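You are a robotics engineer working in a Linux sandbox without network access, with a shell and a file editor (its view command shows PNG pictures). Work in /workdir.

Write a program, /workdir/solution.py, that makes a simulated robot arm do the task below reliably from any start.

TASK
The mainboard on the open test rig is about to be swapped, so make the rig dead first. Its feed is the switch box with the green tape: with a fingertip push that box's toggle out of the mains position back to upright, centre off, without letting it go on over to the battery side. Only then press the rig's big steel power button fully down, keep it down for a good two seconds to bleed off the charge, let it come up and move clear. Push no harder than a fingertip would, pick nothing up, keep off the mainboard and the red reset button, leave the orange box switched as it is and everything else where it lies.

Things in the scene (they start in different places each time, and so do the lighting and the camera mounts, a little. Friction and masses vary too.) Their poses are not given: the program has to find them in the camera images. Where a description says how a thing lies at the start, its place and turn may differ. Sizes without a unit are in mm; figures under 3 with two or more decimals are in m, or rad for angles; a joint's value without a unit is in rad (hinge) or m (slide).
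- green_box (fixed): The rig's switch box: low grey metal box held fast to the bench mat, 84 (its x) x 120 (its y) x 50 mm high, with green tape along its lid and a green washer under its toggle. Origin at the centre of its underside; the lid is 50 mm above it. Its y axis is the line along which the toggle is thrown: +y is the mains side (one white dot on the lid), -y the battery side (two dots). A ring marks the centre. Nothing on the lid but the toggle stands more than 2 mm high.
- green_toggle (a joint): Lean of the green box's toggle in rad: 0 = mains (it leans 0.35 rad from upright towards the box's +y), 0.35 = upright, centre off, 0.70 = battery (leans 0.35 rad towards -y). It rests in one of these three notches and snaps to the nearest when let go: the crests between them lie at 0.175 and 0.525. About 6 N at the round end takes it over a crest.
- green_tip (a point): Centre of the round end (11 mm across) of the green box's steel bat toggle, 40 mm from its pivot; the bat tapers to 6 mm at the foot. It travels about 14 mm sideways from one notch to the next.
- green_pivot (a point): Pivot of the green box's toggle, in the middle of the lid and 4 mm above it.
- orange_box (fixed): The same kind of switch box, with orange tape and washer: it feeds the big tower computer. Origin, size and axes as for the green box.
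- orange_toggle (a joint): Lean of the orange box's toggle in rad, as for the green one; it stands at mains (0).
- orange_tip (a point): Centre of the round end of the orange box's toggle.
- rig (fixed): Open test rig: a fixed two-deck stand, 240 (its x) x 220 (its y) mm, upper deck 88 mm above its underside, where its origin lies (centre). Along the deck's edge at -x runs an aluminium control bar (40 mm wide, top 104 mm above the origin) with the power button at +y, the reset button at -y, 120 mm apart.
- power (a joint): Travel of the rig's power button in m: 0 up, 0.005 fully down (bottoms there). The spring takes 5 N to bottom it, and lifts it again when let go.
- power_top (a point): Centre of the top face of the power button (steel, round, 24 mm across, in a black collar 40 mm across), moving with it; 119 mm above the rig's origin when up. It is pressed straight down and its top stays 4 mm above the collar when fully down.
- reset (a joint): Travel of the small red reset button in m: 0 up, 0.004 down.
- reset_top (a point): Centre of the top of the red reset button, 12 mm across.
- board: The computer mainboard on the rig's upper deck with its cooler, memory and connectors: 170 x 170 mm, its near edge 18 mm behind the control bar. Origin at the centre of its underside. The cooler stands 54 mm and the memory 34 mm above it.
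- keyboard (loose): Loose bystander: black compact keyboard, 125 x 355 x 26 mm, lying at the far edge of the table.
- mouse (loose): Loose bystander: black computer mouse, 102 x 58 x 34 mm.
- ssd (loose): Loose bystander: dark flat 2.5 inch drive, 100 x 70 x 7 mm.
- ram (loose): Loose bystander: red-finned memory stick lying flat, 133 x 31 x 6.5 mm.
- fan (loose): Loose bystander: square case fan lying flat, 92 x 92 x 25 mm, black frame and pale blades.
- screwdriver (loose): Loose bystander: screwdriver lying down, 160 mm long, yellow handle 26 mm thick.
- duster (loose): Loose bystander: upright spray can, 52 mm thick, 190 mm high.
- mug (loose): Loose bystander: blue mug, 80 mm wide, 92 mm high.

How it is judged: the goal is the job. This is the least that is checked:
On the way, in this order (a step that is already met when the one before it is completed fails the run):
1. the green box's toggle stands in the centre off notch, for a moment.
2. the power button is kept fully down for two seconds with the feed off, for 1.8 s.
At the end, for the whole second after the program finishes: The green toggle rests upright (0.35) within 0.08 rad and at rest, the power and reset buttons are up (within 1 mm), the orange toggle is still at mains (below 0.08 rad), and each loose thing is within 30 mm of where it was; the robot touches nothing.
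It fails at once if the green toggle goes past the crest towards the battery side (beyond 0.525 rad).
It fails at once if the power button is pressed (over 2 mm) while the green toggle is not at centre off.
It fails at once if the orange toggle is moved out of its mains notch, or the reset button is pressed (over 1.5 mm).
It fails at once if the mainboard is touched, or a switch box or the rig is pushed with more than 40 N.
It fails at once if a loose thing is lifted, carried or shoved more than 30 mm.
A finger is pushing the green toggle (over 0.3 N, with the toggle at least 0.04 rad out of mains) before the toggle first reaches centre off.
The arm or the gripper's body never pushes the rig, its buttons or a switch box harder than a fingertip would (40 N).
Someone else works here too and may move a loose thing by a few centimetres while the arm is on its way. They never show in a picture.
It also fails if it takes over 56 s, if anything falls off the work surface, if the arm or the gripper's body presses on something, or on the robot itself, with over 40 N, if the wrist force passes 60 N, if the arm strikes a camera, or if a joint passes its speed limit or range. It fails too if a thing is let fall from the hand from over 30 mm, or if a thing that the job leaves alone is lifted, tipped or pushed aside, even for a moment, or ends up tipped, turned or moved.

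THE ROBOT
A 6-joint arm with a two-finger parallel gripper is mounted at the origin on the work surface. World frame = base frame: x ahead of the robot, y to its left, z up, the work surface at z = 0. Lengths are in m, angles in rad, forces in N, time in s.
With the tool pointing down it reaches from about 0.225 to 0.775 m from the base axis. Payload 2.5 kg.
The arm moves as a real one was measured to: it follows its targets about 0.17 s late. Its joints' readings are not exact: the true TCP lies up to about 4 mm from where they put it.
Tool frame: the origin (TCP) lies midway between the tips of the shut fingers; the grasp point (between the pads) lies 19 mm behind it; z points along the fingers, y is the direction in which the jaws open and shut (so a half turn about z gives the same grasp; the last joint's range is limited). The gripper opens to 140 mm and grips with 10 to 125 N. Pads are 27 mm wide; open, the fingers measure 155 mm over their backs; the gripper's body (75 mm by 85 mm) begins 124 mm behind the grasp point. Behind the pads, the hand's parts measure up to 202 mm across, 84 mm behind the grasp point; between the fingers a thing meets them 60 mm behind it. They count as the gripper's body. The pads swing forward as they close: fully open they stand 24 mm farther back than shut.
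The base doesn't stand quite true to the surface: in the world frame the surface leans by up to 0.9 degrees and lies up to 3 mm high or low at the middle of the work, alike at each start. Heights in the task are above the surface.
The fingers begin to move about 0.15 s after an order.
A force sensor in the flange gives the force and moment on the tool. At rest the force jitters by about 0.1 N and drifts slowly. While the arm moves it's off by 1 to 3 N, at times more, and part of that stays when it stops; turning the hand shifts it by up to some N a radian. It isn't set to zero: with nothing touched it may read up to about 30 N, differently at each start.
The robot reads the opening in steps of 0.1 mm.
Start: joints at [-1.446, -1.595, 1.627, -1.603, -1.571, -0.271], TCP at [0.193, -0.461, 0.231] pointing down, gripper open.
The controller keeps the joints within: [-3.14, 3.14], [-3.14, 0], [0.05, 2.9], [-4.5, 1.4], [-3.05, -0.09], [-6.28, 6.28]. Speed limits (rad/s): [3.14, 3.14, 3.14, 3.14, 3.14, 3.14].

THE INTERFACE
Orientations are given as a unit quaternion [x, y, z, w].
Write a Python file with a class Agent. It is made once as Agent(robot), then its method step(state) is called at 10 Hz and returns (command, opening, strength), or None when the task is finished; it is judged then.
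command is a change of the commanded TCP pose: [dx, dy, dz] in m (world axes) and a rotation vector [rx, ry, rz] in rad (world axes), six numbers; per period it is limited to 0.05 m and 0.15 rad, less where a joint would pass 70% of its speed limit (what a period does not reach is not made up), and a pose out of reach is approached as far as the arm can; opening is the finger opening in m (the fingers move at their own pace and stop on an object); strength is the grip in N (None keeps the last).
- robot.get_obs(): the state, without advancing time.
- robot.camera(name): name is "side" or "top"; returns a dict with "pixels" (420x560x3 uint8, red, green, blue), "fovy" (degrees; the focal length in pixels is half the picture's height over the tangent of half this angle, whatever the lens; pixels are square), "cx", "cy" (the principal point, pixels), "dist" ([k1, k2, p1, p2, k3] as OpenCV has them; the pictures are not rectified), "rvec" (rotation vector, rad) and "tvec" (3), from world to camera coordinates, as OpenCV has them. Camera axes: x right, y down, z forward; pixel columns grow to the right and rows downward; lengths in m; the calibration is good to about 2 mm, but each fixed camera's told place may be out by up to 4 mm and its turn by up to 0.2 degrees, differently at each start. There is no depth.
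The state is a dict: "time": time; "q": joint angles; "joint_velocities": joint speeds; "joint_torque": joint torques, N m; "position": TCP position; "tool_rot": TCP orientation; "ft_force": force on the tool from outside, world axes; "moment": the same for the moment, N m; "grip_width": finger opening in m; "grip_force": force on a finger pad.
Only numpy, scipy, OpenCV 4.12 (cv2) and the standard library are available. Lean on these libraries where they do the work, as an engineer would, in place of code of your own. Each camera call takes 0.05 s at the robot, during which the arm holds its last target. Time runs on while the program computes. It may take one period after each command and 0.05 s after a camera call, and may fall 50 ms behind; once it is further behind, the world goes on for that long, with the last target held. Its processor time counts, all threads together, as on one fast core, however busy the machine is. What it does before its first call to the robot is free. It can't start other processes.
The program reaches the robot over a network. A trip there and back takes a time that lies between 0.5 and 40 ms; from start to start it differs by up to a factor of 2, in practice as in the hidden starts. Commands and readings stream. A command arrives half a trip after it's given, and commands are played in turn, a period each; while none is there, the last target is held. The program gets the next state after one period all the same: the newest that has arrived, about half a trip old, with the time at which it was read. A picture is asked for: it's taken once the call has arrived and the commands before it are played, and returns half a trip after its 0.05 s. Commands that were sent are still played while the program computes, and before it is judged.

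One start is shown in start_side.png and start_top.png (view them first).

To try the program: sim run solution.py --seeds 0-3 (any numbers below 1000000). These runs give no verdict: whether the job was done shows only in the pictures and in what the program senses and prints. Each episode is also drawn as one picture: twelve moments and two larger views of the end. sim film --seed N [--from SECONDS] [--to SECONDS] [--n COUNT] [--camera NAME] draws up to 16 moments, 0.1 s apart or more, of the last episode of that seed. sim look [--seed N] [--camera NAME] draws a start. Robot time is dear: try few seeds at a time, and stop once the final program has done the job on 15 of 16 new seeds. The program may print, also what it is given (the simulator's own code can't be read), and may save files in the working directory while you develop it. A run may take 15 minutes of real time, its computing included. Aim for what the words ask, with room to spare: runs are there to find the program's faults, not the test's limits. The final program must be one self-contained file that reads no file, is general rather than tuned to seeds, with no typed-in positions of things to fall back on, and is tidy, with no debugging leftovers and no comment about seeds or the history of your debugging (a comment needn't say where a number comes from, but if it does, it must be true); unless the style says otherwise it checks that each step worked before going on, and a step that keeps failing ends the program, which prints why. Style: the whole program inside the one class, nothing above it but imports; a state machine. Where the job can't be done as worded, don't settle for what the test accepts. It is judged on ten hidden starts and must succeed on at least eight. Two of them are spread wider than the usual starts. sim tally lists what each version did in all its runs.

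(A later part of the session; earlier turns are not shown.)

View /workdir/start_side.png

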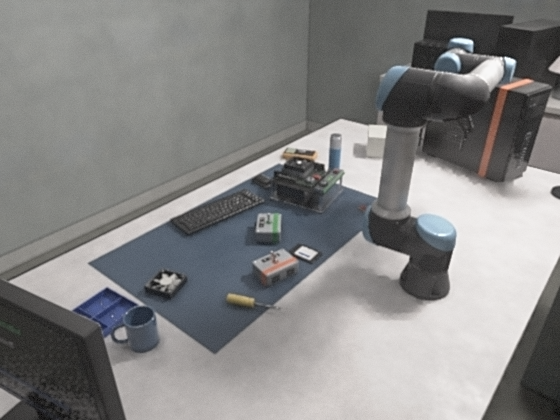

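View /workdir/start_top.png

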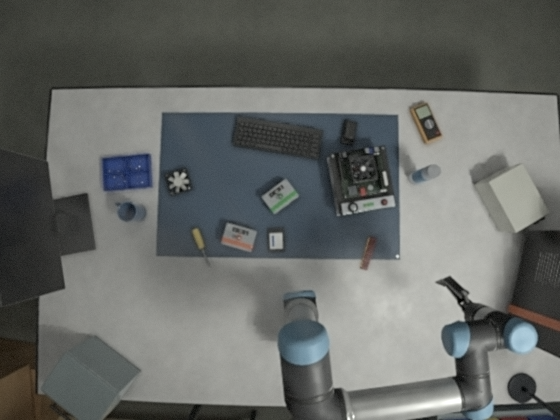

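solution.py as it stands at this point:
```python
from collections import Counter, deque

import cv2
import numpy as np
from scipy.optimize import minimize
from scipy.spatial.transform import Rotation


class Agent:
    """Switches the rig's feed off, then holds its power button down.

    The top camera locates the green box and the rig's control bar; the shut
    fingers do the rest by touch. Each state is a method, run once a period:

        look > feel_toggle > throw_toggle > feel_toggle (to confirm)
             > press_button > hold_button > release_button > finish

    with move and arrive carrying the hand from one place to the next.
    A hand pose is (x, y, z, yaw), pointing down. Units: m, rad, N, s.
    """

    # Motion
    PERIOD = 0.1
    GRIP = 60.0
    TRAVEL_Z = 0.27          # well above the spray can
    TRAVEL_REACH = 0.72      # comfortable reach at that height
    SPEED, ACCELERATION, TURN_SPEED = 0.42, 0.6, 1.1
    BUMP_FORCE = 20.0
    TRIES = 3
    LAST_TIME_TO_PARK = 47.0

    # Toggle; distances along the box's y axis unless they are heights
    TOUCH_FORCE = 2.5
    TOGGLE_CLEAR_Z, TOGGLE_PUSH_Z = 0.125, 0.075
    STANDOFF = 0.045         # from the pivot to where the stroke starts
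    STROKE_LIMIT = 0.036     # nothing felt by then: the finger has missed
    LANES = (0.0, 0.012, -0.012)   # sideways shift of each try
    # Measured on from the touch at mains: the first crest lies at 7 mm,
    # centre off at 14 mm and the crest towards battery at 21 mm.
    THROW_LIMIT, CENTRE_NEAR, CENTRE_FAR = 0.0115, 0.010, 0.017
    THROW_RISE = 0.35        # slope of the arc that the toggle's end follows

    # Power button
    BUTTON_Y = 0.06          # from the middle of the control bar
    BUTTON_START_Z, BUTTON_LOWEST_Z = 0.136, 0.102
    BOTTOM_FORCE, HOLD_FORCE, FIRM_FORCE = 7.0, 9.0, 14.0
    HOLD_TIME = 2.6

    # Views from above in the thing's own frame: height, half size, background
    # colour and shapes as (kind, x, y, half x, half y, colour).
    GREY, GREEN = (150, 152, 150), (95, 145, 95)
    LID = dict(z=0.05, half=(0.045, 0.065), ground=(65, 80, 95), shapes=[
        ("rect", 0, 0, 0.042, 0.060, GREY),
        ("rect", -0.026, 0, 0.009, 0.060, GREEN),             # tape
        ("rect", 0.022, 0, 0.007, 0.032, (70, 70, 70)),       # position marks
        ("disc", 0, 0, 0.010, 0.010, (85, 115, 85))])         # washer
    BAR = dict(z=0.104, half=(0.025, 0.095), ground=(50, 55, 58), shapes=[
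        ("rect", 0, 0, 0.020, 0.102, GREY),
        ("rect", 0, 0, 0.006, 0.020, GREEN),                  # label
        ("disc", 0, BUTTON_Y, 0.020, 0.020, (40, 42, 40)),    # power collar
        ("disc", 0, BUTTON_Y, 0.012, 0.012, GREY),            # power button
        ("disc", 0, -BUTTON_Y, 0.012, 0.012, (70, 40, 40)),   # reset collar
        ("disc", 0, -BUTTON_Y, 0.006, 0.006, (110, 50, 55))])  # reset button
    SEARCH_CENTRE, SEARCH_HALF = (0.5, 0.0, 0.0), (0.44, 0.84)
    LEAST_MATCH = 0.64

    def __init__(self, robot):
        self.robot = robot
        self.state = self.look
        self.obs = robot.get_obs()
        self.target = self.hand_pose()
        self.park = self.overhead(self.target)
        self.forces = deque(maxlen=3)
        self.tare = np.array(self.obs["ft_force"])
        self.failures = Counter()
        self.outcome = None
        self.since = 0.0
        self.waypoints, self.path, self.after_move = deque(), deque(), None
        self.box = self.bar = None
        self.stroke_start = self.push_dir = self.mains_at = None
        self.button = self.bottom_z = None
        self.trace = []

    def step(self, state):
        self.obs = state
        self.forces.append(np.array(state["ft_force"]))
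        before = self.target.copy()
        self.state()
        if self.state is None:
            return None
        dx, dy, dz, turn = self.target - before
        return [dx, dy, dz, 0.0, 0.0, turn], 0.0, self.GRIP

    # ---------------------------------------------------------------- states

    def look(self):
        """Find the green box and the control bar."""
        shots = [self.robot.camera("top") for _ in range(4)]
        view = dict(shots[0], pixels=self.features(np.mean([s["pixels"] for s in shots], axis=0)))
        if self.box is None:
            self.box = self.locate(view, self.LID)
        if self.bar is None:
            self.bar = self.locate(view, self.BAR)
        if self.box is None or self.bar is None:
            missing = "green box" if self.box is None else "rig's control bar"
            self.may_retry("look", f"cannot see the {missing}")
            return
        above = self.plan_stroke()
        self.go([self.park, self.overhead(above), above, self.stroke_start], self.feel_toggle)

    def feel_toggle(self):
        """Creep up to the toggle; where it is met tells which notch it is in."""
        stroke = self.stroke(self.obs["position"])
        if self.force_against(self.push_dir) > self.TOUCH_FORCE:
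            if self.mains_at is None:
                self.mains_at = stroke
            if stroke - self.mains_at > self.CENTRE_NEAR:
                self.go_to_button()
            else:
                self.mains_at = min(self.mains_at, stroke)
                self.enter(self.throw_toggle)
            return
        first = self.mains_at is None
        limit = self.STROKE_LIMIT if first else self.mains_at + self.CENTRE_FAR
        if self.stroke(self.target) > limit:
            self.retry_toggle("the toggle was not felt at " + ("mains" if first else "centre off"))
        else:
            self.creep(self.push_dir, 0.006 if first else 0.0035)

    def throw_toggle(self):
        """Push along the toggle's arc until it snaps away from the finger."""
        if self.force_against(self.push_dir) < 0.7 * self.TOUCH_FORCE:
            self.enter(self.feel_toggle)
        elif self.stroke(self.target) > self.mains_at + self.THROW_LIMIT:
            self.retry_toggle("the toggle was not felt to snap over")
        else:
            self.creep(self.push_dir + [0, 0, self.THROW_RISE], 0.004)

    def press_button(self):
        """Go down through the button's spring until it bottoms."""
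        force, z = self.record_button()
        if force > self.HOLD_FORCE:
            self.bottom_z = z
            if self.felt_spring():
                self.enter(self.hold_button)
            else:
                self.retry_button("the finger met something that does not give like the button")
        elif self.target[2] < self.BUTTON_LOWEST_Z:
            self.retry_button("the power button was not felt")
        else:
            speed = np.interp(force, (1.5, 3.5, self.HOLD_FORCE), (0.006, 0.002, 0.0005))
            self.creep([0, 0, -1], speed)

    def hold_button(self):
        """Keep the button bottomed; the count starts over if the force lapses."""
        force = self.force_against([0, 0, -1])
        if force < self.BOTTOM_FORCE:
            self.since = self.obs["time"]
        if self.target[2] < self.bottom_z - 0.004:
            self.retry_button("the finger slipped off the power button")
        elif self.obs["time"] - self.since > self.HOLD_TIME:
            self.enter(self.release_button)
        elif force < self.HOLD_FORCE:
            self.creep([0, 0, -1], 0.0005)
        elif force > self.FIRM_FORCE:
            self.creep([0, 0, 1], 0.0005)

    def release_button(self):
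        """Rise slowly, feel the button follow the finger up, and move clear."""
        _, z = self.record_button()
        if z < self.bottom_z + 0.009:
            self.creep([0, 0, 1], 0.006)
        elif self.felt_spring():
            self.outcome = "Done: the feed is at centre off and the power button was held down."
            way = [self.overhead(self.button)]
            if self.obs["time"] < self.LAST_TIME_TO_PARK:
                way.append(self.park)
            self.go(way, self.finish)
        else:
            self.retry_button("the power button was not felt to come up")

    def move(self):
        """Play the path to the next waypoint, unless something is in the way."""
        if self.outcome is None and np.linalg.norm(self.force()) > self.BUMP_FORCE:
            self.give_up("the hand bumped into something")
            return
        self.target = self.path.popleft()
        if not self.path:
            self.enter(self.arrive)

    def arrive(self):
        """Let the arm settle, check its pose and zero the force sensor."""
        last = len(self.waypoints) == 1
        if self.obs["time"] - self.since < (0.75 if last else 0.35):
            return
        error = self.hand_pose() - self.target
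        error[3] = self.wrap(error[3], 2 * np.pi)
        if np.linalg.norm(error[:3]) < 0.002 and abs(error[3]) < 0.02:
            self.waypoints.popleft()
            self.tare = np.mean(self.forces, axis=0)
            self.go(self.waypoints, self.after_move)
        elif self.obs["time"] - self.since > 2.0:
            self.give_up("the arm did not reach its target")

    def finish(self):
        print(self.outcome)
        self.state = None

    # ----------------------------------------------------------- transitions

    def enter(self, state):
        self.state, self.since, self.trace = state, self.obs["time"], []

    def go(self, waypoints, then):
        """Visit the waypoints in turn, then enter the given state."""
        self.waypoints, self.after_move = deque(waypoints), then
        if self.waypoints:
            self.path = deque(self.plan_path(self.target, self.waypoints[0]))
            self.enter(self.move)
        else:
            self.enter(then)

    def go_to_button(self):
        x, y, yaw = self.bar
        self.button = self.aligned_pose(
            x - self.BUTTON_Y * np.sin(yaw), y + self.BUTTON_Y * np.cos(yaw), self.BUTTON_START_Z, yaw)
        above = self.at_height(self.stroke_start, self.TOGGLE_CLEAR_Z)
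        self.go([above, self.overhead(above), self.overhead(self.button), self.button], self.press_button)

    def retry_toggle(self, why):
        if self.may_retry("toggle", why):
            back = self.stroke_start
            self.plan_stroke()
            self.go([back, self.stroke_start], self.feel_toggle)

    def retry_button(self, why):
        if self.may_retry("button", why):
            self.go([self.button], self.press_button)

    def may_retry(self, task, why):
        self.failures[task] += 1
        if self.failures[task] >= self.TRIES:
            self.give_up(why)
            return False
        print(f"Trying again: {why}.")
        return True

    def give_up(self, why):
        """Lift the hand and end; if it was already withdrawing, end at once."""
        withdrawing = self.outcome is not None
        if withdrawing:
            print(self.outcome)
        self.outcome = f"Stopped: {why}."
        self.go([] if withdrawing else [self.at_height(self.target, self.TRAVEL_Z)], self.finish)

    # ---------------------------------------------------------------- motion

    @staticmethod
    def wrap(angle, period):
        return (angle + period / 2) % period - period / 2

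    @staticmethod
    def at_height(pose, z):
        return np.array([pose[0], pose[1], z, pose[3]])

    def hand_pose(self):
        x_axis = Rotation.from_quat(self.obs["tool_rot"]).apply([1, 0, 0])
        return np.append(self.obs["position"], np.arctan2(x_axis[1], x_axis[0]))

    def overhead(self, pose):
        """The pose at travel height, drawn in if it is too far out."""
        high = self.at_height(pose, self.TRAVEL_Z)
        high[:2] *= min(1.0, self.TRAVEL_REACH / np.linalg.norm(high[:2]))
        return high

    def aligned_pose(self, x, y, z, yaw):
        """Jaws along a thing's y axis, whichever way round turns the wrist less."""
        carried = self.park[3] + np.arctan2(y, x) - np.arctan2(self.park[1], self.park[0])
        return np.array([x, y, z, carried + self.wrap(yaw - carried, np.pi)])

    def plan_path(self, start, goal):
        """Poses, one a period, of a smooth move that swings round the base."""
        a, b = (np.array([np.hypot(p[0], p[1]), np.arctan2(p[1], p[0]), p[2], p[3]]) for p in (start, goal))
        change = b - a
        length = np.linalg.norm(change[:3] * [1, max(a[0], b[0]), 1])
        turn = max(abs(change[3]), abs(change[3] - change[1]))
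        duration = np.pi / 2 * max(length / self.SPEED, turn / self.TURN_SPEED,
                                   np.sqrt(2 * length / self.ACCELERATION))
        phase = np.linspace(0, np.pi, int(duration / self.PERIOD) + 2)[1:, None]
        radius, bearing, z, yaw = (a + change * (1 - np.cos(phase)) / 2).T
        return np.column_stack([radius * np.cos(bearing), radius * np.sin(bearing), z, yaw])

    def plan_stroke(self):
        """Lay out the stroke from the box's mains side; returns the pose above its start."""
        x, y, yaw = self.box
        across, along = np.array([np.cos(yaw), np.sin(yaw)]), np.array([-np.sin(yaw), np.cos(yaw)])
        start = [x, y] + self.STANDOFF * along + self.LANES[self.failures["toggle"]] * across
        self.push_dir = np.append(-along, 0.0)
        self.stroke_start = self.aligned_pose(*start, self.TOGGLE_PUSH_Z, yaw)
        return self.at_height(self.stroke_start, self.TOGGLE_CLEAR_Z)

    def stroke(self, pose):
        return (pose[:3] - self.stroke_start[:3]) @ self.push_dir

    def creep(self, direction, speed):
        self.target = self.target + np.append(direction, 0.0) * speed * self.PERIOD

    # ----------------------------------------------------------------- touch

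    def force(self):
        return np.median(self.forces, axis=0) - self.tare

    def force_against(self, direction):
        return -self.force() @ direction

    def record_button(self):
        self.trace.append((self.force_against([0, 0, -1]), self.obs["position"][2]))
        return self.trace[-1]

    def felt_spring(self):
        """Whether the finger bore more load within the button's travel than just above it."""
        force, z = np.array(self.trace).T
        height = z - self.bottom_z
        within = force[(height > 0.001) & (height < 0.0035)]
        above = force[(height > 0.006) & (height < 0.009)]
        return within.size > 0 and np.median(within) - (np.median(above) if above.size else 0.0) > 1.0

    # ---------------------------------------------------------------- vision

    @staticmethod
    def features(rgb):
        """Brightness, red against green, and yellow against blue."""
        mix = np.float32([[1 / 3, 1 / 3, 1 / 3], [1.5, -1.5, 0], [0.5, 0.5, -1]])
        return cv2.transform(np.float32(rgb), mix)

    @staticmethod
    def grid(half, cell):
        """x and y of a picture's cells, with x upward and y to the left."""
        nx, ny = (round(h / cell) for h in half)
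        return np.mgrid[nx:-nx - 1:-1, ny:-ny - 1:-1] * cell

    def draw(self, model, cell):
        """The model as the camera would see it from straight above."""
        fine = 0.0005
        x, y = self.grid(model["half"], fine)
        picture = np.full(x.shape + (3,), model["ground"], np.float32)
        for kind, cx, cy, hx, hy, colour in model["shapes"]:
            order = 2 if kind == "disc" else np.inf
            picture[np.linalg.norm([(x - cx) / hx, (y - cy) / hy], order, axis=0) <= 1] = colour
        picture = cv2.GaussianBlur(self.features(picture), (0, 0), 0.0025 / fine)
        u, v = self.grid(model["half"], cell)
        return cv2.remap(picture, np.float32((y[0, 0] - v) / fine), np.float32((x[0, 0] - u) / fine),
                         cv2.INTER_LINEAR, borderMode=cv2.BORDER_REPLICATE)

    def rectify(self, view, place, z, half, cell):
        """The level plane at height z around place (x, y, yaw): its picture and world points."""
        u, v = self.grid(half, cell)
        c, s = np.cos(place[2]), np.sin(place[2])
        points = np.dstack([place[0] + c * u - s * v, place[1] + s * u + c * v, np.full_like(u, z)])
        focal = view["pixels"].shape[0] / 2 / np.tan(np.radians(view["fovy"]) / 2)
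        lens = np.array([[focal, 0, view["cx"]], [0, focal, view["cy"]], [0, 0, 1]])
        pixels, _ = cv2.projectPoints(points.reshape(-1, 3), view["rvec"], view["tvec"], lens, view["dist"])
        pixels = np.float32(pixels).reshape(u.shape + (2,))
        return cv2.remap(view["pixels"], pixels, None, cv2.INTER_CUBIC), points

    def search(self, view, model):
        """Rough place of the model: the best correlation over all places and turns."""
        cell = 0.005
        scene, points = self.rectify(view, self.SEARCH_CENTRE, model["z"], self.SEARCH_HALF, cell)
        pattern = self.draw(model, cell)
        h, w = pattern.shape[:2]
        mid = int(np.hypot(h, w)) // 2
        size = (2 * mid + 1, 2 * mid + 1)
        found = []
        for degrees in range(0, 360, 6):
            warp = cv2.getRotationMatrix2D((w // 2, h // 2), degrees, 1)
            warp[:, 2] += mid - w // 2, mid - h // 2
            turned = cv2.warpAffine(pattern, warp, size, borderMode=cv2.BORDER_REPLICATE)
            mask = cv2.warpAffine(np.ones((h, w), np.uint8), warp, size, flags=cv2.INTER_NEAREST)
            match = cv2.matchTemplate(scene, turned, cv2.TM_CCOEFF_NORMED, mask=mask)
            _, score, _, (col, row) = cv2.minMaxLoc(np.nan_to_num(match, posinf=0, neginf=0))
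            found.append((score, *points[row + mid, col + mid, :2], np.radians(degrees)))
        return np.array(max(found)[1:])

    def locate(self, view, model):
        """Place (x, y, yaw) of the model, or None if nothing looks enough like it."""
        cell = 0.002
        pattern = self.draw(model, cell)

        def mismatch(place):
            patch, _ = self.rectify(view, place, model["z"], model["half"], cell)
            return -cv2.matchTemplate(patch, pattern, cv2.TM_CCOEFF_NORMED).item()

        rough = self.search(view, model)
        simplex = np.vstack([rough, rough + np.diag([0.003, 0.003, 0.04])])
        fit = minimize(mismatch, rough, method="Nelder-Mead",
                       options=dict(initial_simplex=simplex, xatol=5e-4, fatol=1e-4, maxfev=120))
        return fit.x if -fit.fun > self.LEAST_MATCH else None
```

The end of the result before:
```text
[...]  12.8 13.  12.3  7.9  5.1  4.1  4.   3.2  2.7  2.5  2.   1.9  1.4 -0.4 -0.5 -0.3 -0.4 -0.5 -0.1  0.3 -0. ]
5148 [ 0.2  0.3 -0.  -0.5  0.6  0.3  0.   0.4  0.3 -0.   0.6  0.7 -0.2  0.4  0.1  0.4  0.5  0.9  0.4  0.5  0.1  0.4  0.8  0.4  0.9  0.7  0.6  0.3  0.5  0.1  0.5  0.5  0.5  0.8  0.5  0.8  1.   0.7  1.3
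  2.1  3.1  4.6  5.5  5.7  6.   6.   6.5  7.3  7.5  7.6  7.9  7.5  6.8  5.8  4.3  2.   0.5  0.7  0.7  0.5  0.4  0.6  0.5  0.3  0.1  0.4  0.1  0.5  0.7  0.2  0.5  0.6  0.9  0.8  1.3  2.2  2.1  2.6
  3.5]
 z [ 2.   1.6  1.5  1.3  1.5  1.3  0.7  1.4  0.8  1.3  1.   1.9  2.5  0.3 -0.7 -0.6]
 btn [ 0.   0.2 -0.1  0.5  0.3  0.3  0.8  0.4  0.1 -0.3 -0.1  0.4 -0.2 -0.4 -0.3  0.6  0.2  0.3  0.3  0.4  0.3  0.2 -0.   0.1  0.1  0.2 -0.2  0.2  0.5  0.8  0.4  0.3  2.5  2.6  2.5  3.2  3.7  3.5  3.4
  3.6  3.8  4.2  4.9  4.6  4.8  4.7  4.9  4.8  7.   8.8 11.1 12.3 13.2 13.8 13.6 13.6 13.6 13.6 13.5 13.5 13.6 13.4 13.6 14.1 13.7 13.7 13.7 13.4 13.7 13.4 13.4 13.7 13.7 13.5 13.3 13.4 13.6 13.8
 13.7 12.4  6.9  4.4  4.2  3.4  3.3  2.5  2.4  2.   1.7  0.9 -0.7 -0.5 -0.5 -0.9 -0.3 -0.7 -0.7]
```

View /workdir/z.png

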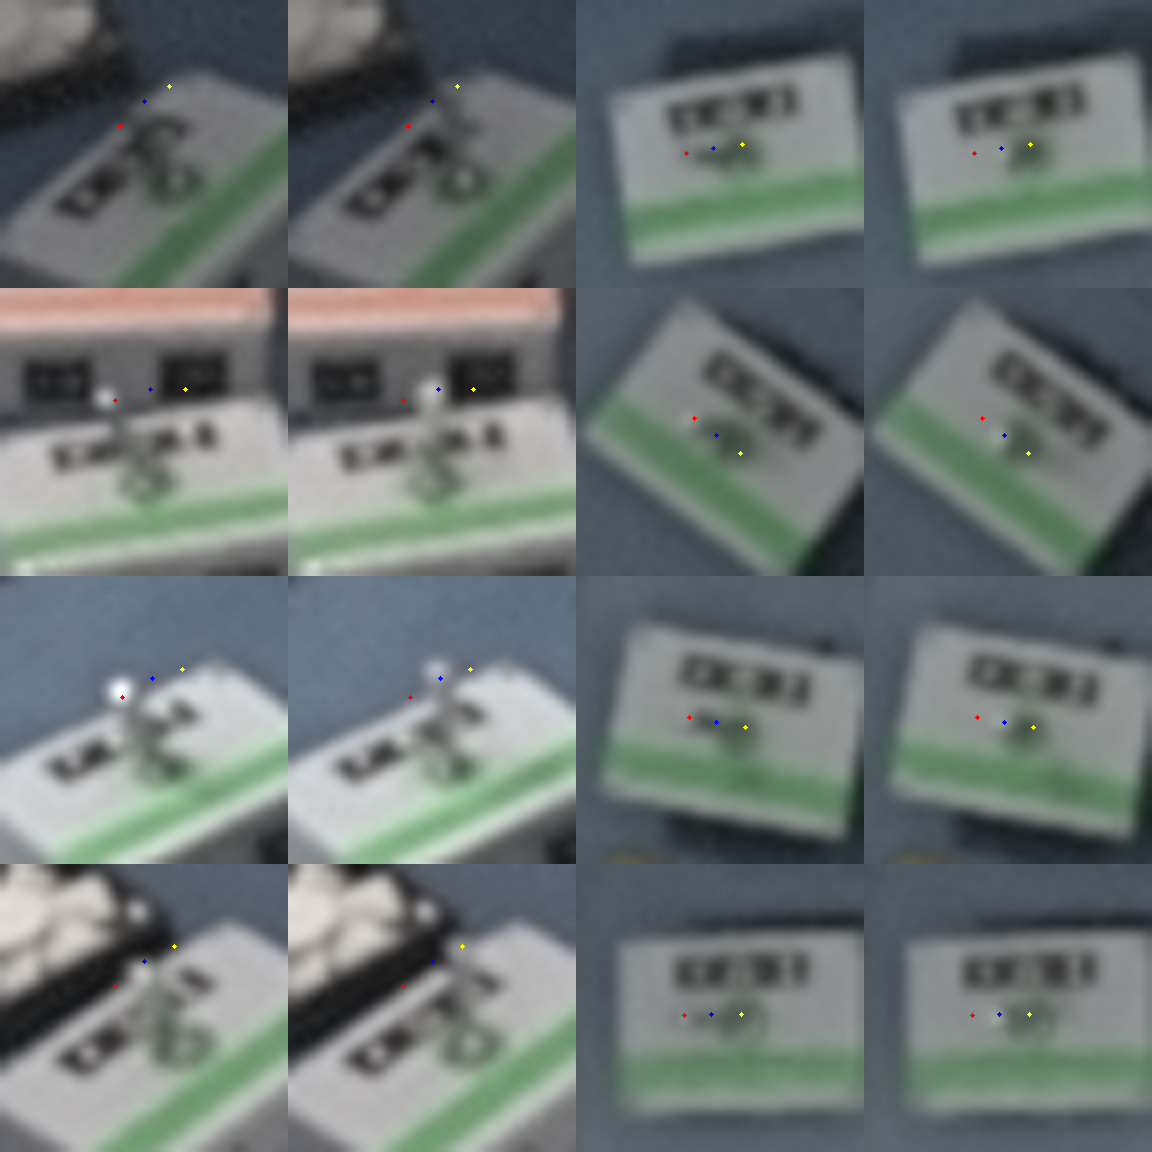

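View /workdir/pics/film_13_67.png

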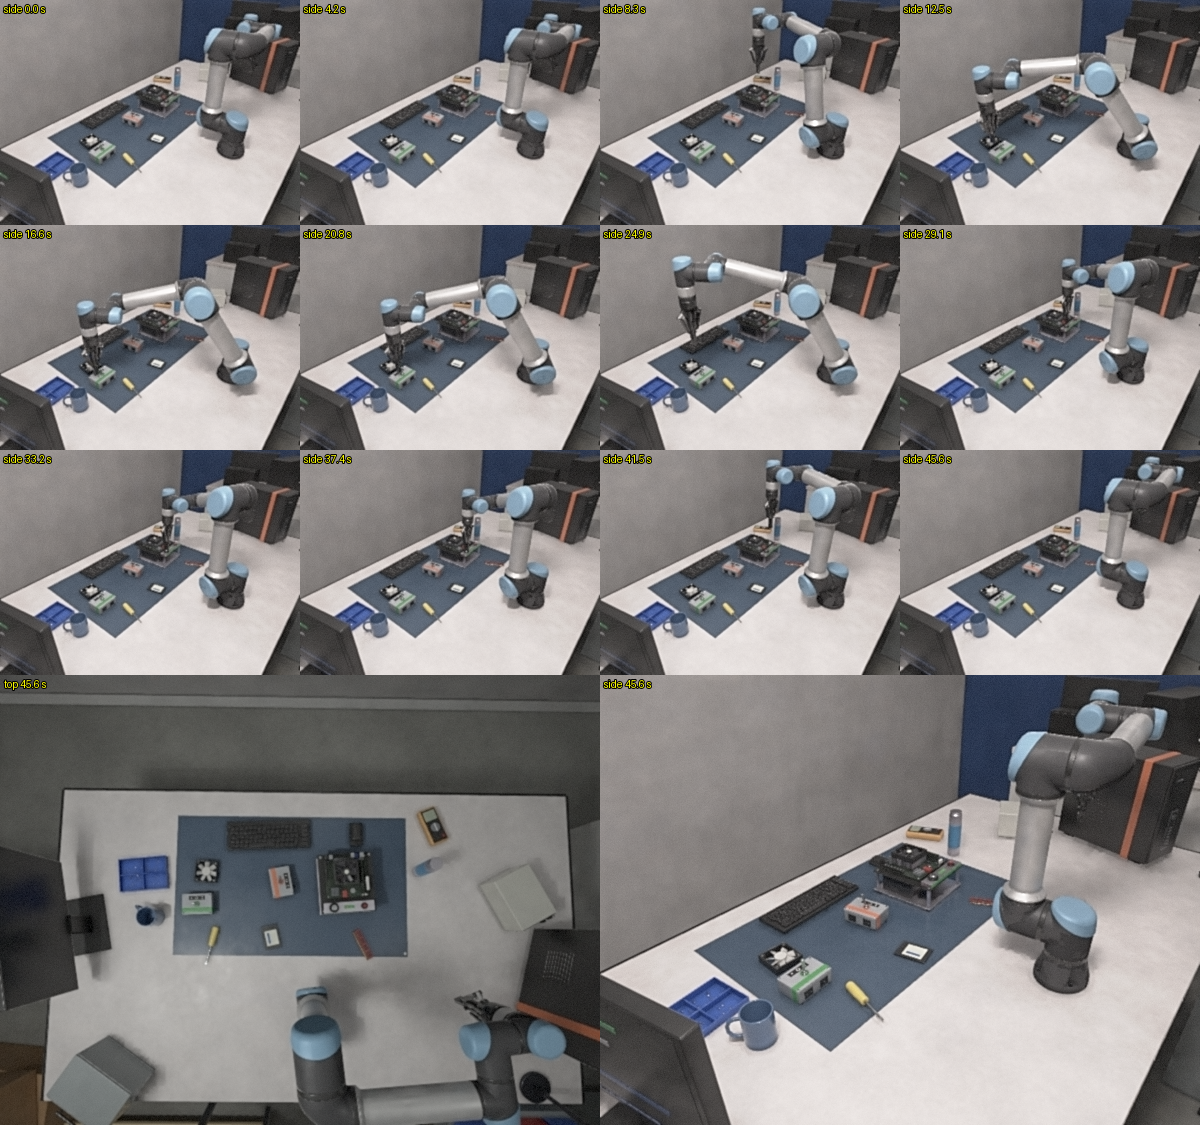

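```bash
cd /workdir; python3 - <<'E'
s=open('solution.py').read()
a=s.index('    def feel_toggle'); b=s.index('    def press_button')
s=s[:a]+'''    def feel_toggle(self):
        """Creep up to the toggle; where it is met tells which notch it is in."""
        self.follow_drift()
        first = self.mains_at is None
        limit = self.STROKE_LIMIT if first else self.mains_at + self.CENTRE_FAR
        if self.force_against(self.push_dir) > self.TOUCH_FORCE:
            self.touched_at = self.stroke(self.obs["position"])
            if first or self.touched_at - self.mains_at < self.CENTRE_NEAR:
                self.enter(self.throw_toggle)
            else:
                print(f"Feed off: the toggle stands {1000 * (self.touched_at - self.mains_at):.1f} mm from mains.")
                self.go_to_button()
        elif self.stroke(self.target) > limit:
            self.retry_toggle("the toggle was not felt at " + ("mains" if first else "centre off"))
        else:
            self.creep(self.push_dir, 0.006 if first else 0.0035)

    def throw_toggle(self):
        """Push along the toggle's arc until it snaps away from the finger."""
        force = self.force_against(self.push_dir)
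        self.trace.append(force)
        began = self.touched_at if self.mains_at is None else min(self.mains_at, self.touched_at)
        if force > self.NOTCH_FORCE:
            self.mains_at = began
        if force < 0.4 * max(self.trace):
            self.enter(self.feel_toggle)
        elif self.stroke(self.target) > began + self.THROW_LIMIT:
            self.retry_toggle("the toggle was not felt to snap over")
        else:
            self.creep(self.push_dir + [0, 0, self.THROW_RISE], 0.004)

'''+s[b:]
s=s.replace('''        if force < 0.4 * max(self.trace):
            self.enter(self.feel_toggle)
''','''        if force < min(0.5 * max(self.trace), self.TOUCH_FORCE):
            self.enter(self.feel_toggle)
''')
s=s.replace("    TOUCH_FORCE = 2.5\n","    TOUCH_FORCE = 2.5\n    NOTCH_FORCE = 4.0        # a touch that builds up to this is the toggle, not noise\n")
s=s.replace("self.push_dir = self.mains_at = None","self.push_dir = self.touched_at = self.mains_at = None")
s=s.replace('''    def record_button(self):''','''    def follow_drift(self):
        """Zero the sensor on readings old enough to predate any touch now building up."""
        self.trace.append(self.forces[-1])
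        free = self.trace[-20:-8]
        if len(free) >= 4:
            self.tare = np.median(free, axis=0)

    def record_button(self):''')
s=s.replace('''> self.HOLD_TIME:
''','''> self.HOLD_TIME:
            print(f"Power button held down for {self.obs['time'] - self.since:.1f} s with {force:.0f} N.")
''')
s=s.replace('"Done: the feed is at centre off and the power button was held down."','"Done: the rig is dead and its power button is up again."')
open('solution.py','w').write(s)
E
cat solution.py wrap.txt > dev.py; cat >> dev.py <<'E'
    def locate(s,v,m):
        p=Base.locate(s,v,m)
        p[:2]+=np.array([np.cos(p[2]),np.sin(p[2])])*-.021 if m is s.LID else np.array([-np.sin(p[2]),np.cos(p[2])])*.008
        return p
E
sim run dev.py --seeds 3-5
```

```text
seed 3: ran (44.27 s, 3.82 s of it while the program computed)
  peaks (forces smoothed over 0.04 s; joint_speed as a share of its limit): {'wrist_N': 12.81, 'joint_speed': 0.33}
  printed:
    0.0 look > move stroke 897.3 z 231.2 [0. 0. 0.]
    13.3 arrive > feel_toggle stroke -0.0 z 75.0 [-0.1 -0.1 -0.1]
    16.7 feel_toggle > throw_toggle stroke 18.2 z 75.3 [0.4 3.1 1.2]
    18.2 throw_toggle > feel_toggle stroke 24.7 z 76.7 [0.6 0.  1. ]
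    Feed off: the toggle stands 13.8 mm from mains.
    20.5 feel_toggle > move stroke 32.1 z 77.1 [-0.1  3.  -0.2]
    27.8 arrive > press_button stroke 550.1 z 136.0 [-0.   0.  -0.1]
    33.3 press_button > hold_button stroke 550.1 z 113.0 [-3.   2.5 10.1]
    Power button held down for 2.6 s with 13 N.
    35.9 hold_button > release_button stroke 550.2 z 112.9 [-3.9  2.8 12.7]
    37.9 release_button > move stroke 550.1 z 122.5 [ 0.8  0.2 -0.2]
    42.5 arrive > finish stroke 897.3 z 270.0 [ 0.  0. -0.]
    Done: the rig is dead and its power button is up again.
    42.6 finish > None stroke 897.3 z 270.0 [-0.1  0.1 -0.1]
    file 4672 max move force 4.1
seed 4: ran (50.99 s, 3.89 s of it while the program computed)
  peaks (forces smoothed over 0.04 s; joint_speed as a share of its limit): {'wrist_N': 14.22, 'joint_speed': 0.3}
  printed:
    0.0 look > move stroke 922.2 z 231.2 [0. 0. 0.]
    13.4 arrive > feel_toggle stroke 0.0 z 75.0 [ 0.   0.1 -0.2]
    17.7 feel_toggle > throw_toggle stroke 23.9 z 75.0 [-0.8  2.9  0.2]
    18.6 throw_toggle > feel_toggle stroke 27.6 z 75.8 [-0.9  1.4 -0.8]
    19.7 feel_toggle > throw_toggle stroke 33.2 z 76.1 [-1.   2.8 -0. ]
    20.7 throw_toggle > feel_toggle stroke 37.3 z 77.1 [-0.6  1.3 -0.5]
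    Trying again: the toggle was not felt at mains.
    20.8 feel_toggle > move stroke 37.7 z 77.2 [-0.6  0.7 -0.4]
    23.0 arrive > feel_toggle stroke 0.0 z 75.0 [-0. -0. -0.]
    26.2 feel_toggle > throw_toggle stroke 17.2 z 75.2 [0.7 2.5 1.3]
    27.9 throw_toggle > feel_toggle stroke 24.3 z 77.0 [0.3 0.1 0.7]
    Feed off: the toggle stands 14.2 mm from mains.
    30.1 feel_toggle > move stroke 31.4 z 77.4 [ 0.3  3.  -0.8]
    37.5 arrive > press_button stroke 520.6 z 136.0 [-0.  -0.  -0.2]
    42.8 press_button > hold_button stroke 520.6 z 113.1 [-2.9  1.4 10.2]
    Power button held down for 2.6 s with 12 N.
    45.4 hold_button > release_button stroke 520.7 z 113.1 [-4.2  1.7 12.4]
    47.3 release_button > move stroke 520.6 z 122.4 [-0.4 -0.4 -0.2]
    49.2 arrive > finish stroke 520.6 z 270.0 [-0.1  0.   0.1]
    Done: the rig is dead and its power button is up again.
    49.3 finish > None stroke 520.6 z 270.0 [-0.1 -0.1  0.2]
    file 3462 max move force 6.0
seed 5: ran (50.71 s, 3.56 s of it while the program computed)
  peaks (forces smoothed over 0.04 s; joint_speed as a share of its limit): {'wrist_N': 14.05, 'joint_speed': 0.34}
  printed:
    0.0 look > move stroke 687.4 z 231.2 [0. 0. 0.]
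    11.9 arrive > feel_toggle stroke 0.0 z 75.0 [-0.  -0.1  0.1]
    16.1 feel_toggle > throw_toggle stroke 23.1 z 75.2 [1.8 2.5 0.1]
    Trying again: the toggle was not felt to snap over.
    18.7 throw_toggle > move stroke 33.6 z 78.2 [ 0.8  4.4 -1.3]
    20.9 arrive > feel_toggle stroke 0.0 z 75.0 [0.  0.  0.1]
    26.7 feel_toggle > throw_toggle stroke 18.8 z 75.3 [2.6 2.6 1.5]
    28.4 throw_toggle > feel_toggle stroke 25.6 z 77.0 [ 0.5  0.4 -0. ]
    Feed off: the toggle stands 13.9 mm from mains.
    30.6 feel_toggle > move stroke 32.7 z 77.4 [ 2.6  1.7 -0.2]
    37.2 arrive > press_button stroke 229.2 z 136.0 [ 0.  -0.1  0. ]
    42.5 press_button > hold_button stroke 229.1 z 113.0 [-3.6  1.9  9.9]
    Power button held down for 2.6 s with 13 N.
    45.1 hold_button > release_button stroke 229.1 z 113.0 [-5.   2.5 13.1]
    47.0 release_button > move stroke 229.2 z 122.1 [ 0.5 -0.2 -1. ]
    48.9 arrive > finish stroke 229.2 z 270.0 [0. 0. 0.]
    Done: the rig is dead and its power button is up again.
    49.0 finish > None stroke 229.2 z 270.0 [-0.1 -0.1  0. ]
    file 5674 max move force 8.1
seed 3 drawn, picture: /workdir/pics/film_16_3.png
seed 4 drawn, picture: /workdir/pics/film_16_4.png
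seed 5 drawn, picture: /workdir/pics/film_16_5.png
3 run
```

```bash
cd /workdir; sed -i 's/= 0.0115, 0.010, 0.017/= 0.0115, 0.011, 0.017/' solution.py; grep -n "CENTRE_FAR =" solution.py; sim run solution.py --seeds 100-107
```

```text
41:    THROW_LIMIT, CENTRE_NEAR, CENTRE_FAR = 0.0115, 0.011, 0.017
seed 100: ran (41.39 s, 4.03 s of it while the program computed)
  peaks (forces smoothed over 0.04 s; joint_speed as a share of its limit): {'wrist_N': 14.78, 'joint_speed': 0.24}
  printed:
    Feed off: the toggle stands 13.8 mm from mains.
    Power button held down for 2.6 s with 13 N.
    Done: the rig is dead and its power button is up again.
seed 101: ran (43.77 s, 4.32 s of it while the program computed)
  peaks (forces smoothed over 0.04 s; joint_speed as a share of its limit): {'wrist_N': 15.45, 'joint_speed': 0.24}
  printed:
    Feed off: the toggle stands 13.9 mm from mains.
    Power button held down for 2.6 s with 12 N.
    Done: the rig is dead and its power button is up again.
seed 102: ran (43.43 s, 4.07 s of it while the program computed)
  peaks (forces smoothed over 0.04 s; joint_speed as a share of its limit): {'wrist_N': 15.85, 'joint_speed': 0.21}
  printed:
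    Feed off: the toggle stands 14.4 mm from mains.
    Power button held down for 2.7 s with 12 N.
    Done: the rig is dead and its power button is up again.
seed 103: ran (41.76 s, 4.0 s of it while the program computed)
  peaks (forces smoothed over 0.04 s; joint_speed as a share of its limit): {'wrist_N': 15.86, 'joint_speed': 0.21}
  printed:
    Feed off: the toggle stands 13.9 mm from mains.
    Power button held down for 2.6 s with 12 N.
    Done: the rig is dead and its power button is up again.
seed 104: ran (40.55 s, 4.11 s of it while the program computed)
  peaks (forces smoothed over 0.04 s; joint_speed as a share of its limit): {'wrist_N': 16.09, 'joint_speed': 0.25}
  printed:
    Feed off: the toggle stands 13.9 mm from mains.
    Power button held down for 2.7 s with 12 N.
    Done: the rig is dead and its power button is up again.
seed 105: ran (42.96 s, 3.79 s of it while the program computed)
  peaks (forces smoothed over 0.04 s; joint_speed as a share of its limit): {'wrist_N': 14.3, 'joint_speed': 0.21}
  printed:
    Feed off: the toggle stands 13.6 mm from mains.
    Power button held down for 2.6 s with 13 N.
    Done: the rig is dead and its power button is up again.
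seed 106: ran (40.04 s, 3.57 s of it while the program computed)
  peaks (forces smoothed over 0.04 s; joint_speed as a share of its limit): {'wrist_N': 14.26, 'joint_speed': 0.31}
  printed:
    Feed off: the toggle stands 13.9 mm from mains.
    Power button held down for 2.6 s with 13 N.
    Done: the rig is dead and its power button is up again.
seed 107: ran (42.06 s, 3.31 s of it while the program computed)
  peaks (forces smoothed over 0.04 s; joint_speed as a share of its limit): {'wrist_N': 15.0, 'joint_speed': 0.24}
  printed:
    Feed off: the toggle stands 14.1 mm from mains.
    Power button held down for 2.6 s with 13 N.
    Done: the rig is dead and its power button is up again.
seed 100 drawn, picture: /workdir/pics/film_24_100.png
seed 101 drawn, picture: /workdir/pics/film_24_101.png
seed 102 drawn, picture: /workdir/pics/film_24_102.png
seed 103 drawn, picture: /workdir/pics/film_24_103.png
seed 104 drawn, picture: /workdir/pics/film_24_104.png
seed 105 drawn, picture: /workdir/pics/film_24_105.png
seed 106 drawn, picture: /workdir/pics/film_24_106.png
seed 107 drawn, picture: /workdir/pics/film_24_107.png
8 run
```

```bash
cd /workdir; sim run solution.py --seeds 108-115; python3 -c "
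import cv2,glob,numpy as np
for j,r in enumerate((range(100,108),range(108,116))):
  T=[]
  for s in r:
    f=cv2.imread(glob.glob(f'pics/film_*_{s}.png')[0])
    a=cv2.resize(f[0:225,0:300],(600,450),interpolation=cv2.INTER_CUBIC)[120:400,70:430]; b=f[675:,600:][120:400,70:430]
    T.append(cv2.resize(np.hstack([a,b]),None,fx=1.25,fy=1.25,interpolation=cv2.INTER_CUBIC))
  cv2.imwrite(f'z{j}.png',np.vstack([np.hstack(T[i:i+2]) for i in range(0,8,2)]))"; sim tally
```

View /workdir/z0.png

View /workdir/z1.png

```text
seed 108: ran (42.33 s, 3.58 s of it while the program computed)
  peaks (forces smoothed over 0.04 s; joint_speed as a share of its limit): {'wrist_N': 14.14, 'joint_speed': 0.23}
  printed:
    Feed off: the toggle stands 13.8 mm from mains.
    Power button held down for 2.6 s with 13 N.
    Done: the rig is dead and its power button is up again.
seed 109: ran (38.41 s, 3.86 s of it while the program computed)
  peaks (forces smoothed over 0.04 s; joint_speed as a share of its limit): {'wrist_N': 14.22, 'joint_speed': 0.25}
  printed:
    Feed off: the toggle stands 13.8 mm from mains.
    Power button held down for 2.6 s with 13 N.
    Done: the rig is dead and its power button is up again.
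seed 110: ran (41.24 s, 3.49 s of it while the program computed)
  peaks (forces smoothed over 0.04 s; joint_speed as a share of its limit): {'wrist_N': 13.92, 'joint_speed': 0.24}
  printed:
    Feed off: the toggle stands 14.4 mm from mains.
    Power button held down for 2.7 s with 13 N.
    Done: the rig is dead and its power button is up again.
seed 111: ran (40.3 s, 3.64 s of it while the program computed)
  peaks (forces smoothed over 0.04 s; joint_speed as a share of its limit): {'wrist_N': 14.45, 'joint_speed': 0.22}
  printed:
    Feed off: the toggle stands 13.8 mm from mains.
    Power button held down for 2.6 s with 14 N.
    Done: the rig is dead and its power button is up again.
seed 112: ran (41.68 s, 3.61 s of it while the program computed)
  peaks (forces smoothed over 0.04 s; joint_speed as a share of its limit): {'wrist_N': 14.31, 'joint_speed': 0.24}
  printed:
    Feed off: the toggle stands 13.9 mm from mains.
    Power button held down for 2.7 s with 12 N.
    Done: the rig is dead and its power button is up again.
seed 113: ran (44.38 s, 3.8 s of it while the program computed)
  peaks (forces smoothed over 0.04 s; joint_speed as a share of its limit): {'wrist_N': 15.51, 'joint_speed': 0.29}
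  printed:
    Feed off: the toggle stands 13.3 mm from mains.
    Power button held down for 2.7 s with 12 N.
    Done: the rig is dead and its power button is up again.
seed 114: ran (39.41 s, 3.73 s of it while the program computed)
  peaks (forces smoothed over 0.04 s; joint_speed as a share of its limit): {'wrist_N': 16.01, 'joint_speed': 0.22}
  printed:
    Feed off: the toggle stands 13.9 mm from mains.
    Power button held down for 2.7 s with 12 N.
    Done: the rig is dead and its power button is up again.
seed 115: ran (42.23 s, 3.67 s of it while the program computed)
  peaks (forces smoothed over 0.04 s; joint_speed as a share of its limit): {'wrist_N': 13.25, 'joint_speed': 0.26}
  printed:
    Feed off: the toggle stands 13.9 mm from mains.
    Power button held down for 2.6 s with 13 N.
    Done: the rig is dead and its power button is up again.
seed 108 drawn, picture: /workdir/pics/film_32_108.png
seed 109 drawn, picture: /workdir/pics/film_32_109.png
seed 110 drawn, picture: /workdir/pics/film_32_110.png
seed 111 drawn, picture: /workdir/pics/film_32_111.png
seed 112 drawn, picture: /workdir/pics/film_32_112.png
seed 113 drawn, picture: /workdir/pics/film_32_113.png
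seed 114 drawn, picture: /workdir/pics/film_32_114.png
seed 115 drawn, picture: /workdir/pics/film_32_115.png
8 run
version 1, cap.py: 6 runs, on seeds 0-5; peak wrist force 0 N, highest fall 0 mm, largest shift of a thing to be left alone 0 mm
version 2, exp.py: 3 runs, on seeds 0-2; peak wrist force 16 N, highest fall 0 mm, largest shift of a thing to be left alone 0 mm
version 3, dev.py: 4 runs, on seeds 1-3,67; peak wrist force 15 N, highest fall 0 mm, largest shift of a thing to be left alone 0 mm
version 4, dev.py: 3 runs, on seeds 3-5; peak wrist force 14 N, highest fall 0 mm, largest shift of a thing to be left alone 0 mm
version 5, solution.py as it stands: 16 runs, on seeds 100-115; peak wrist force 16 N, highest fall 0 mm, largest shift of a thing to be left alone 0 mm
```

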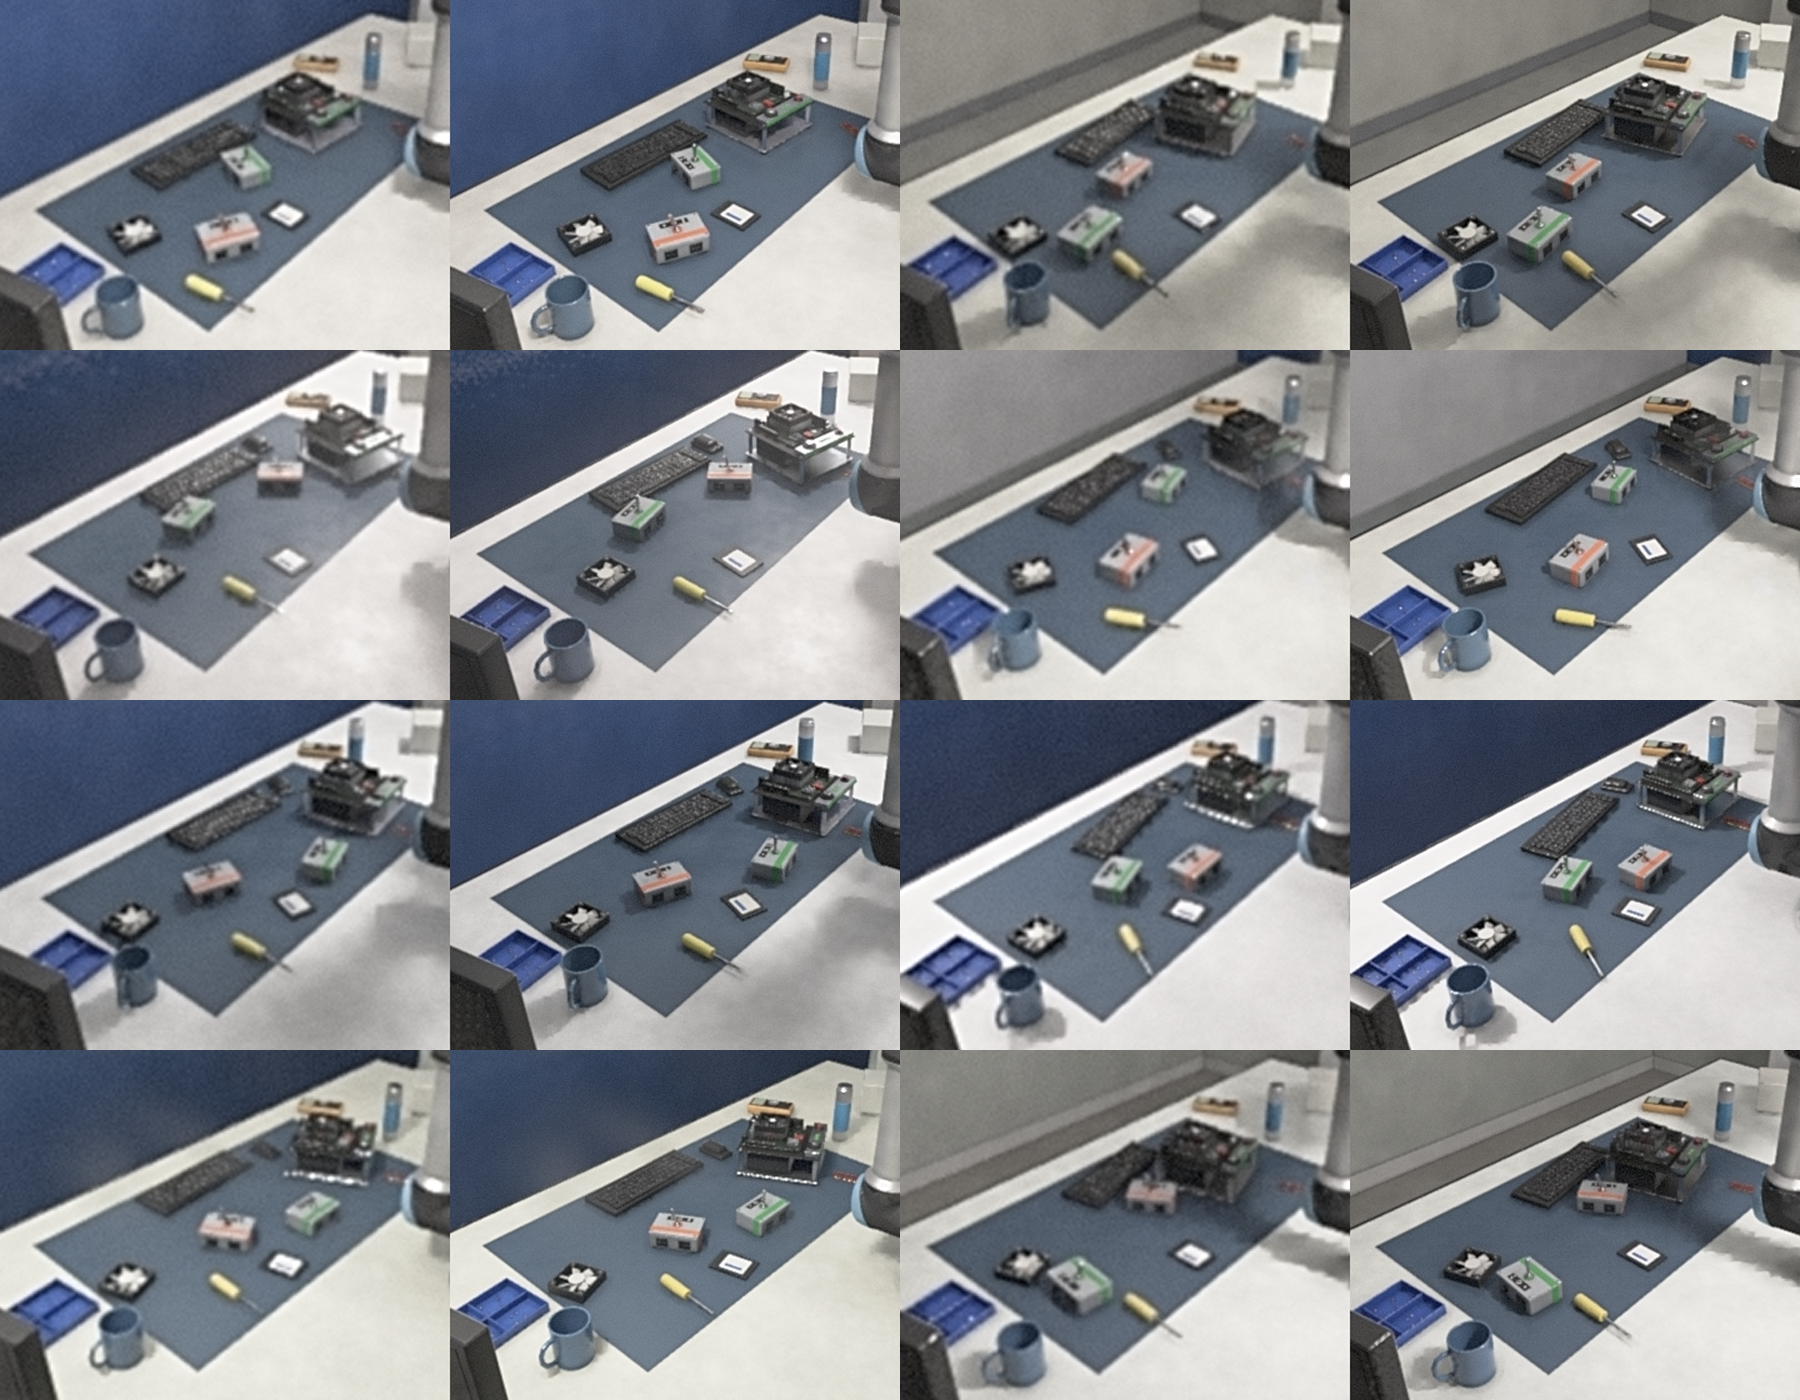

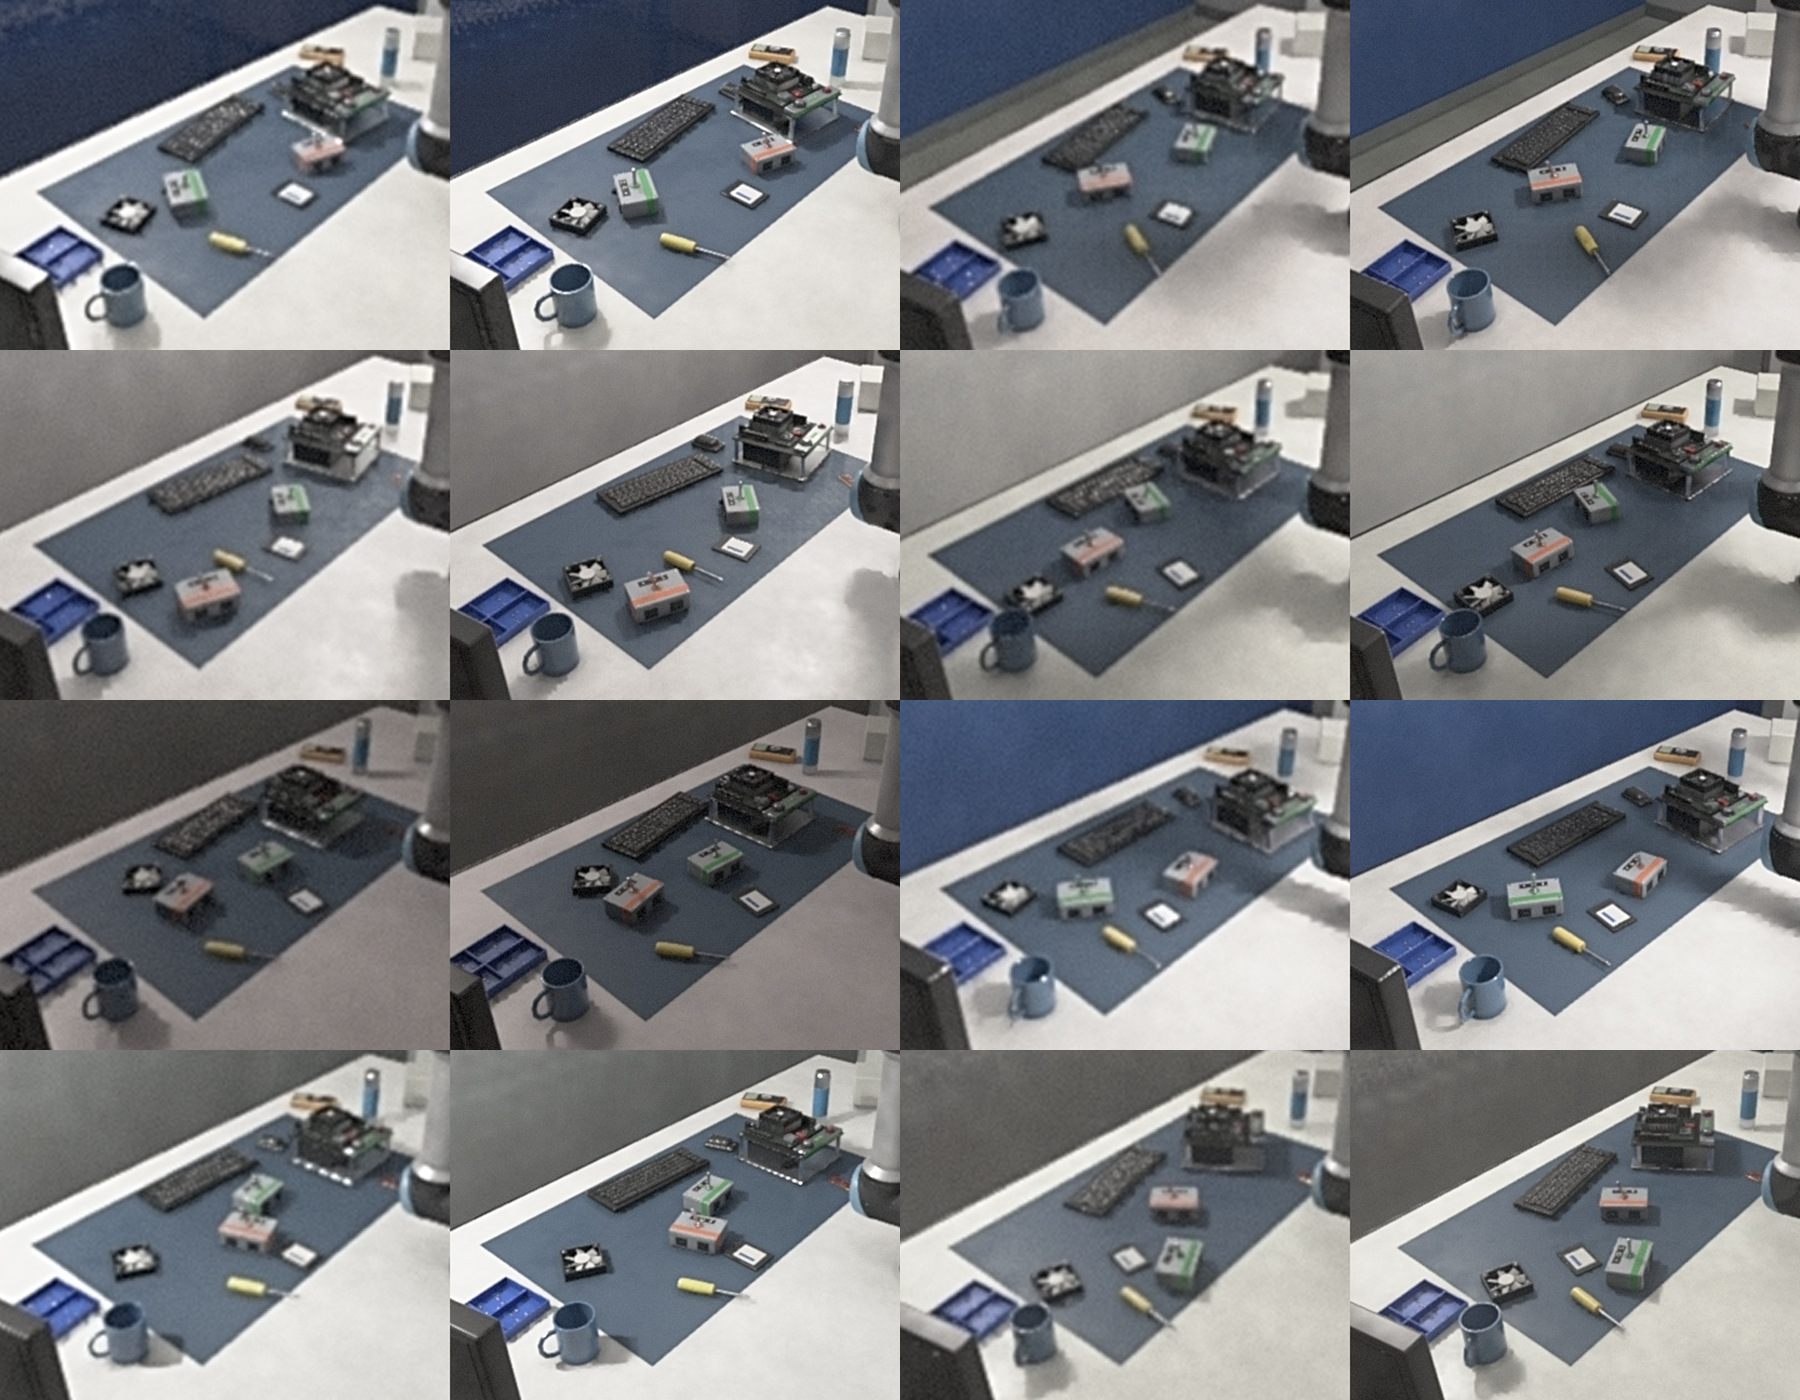

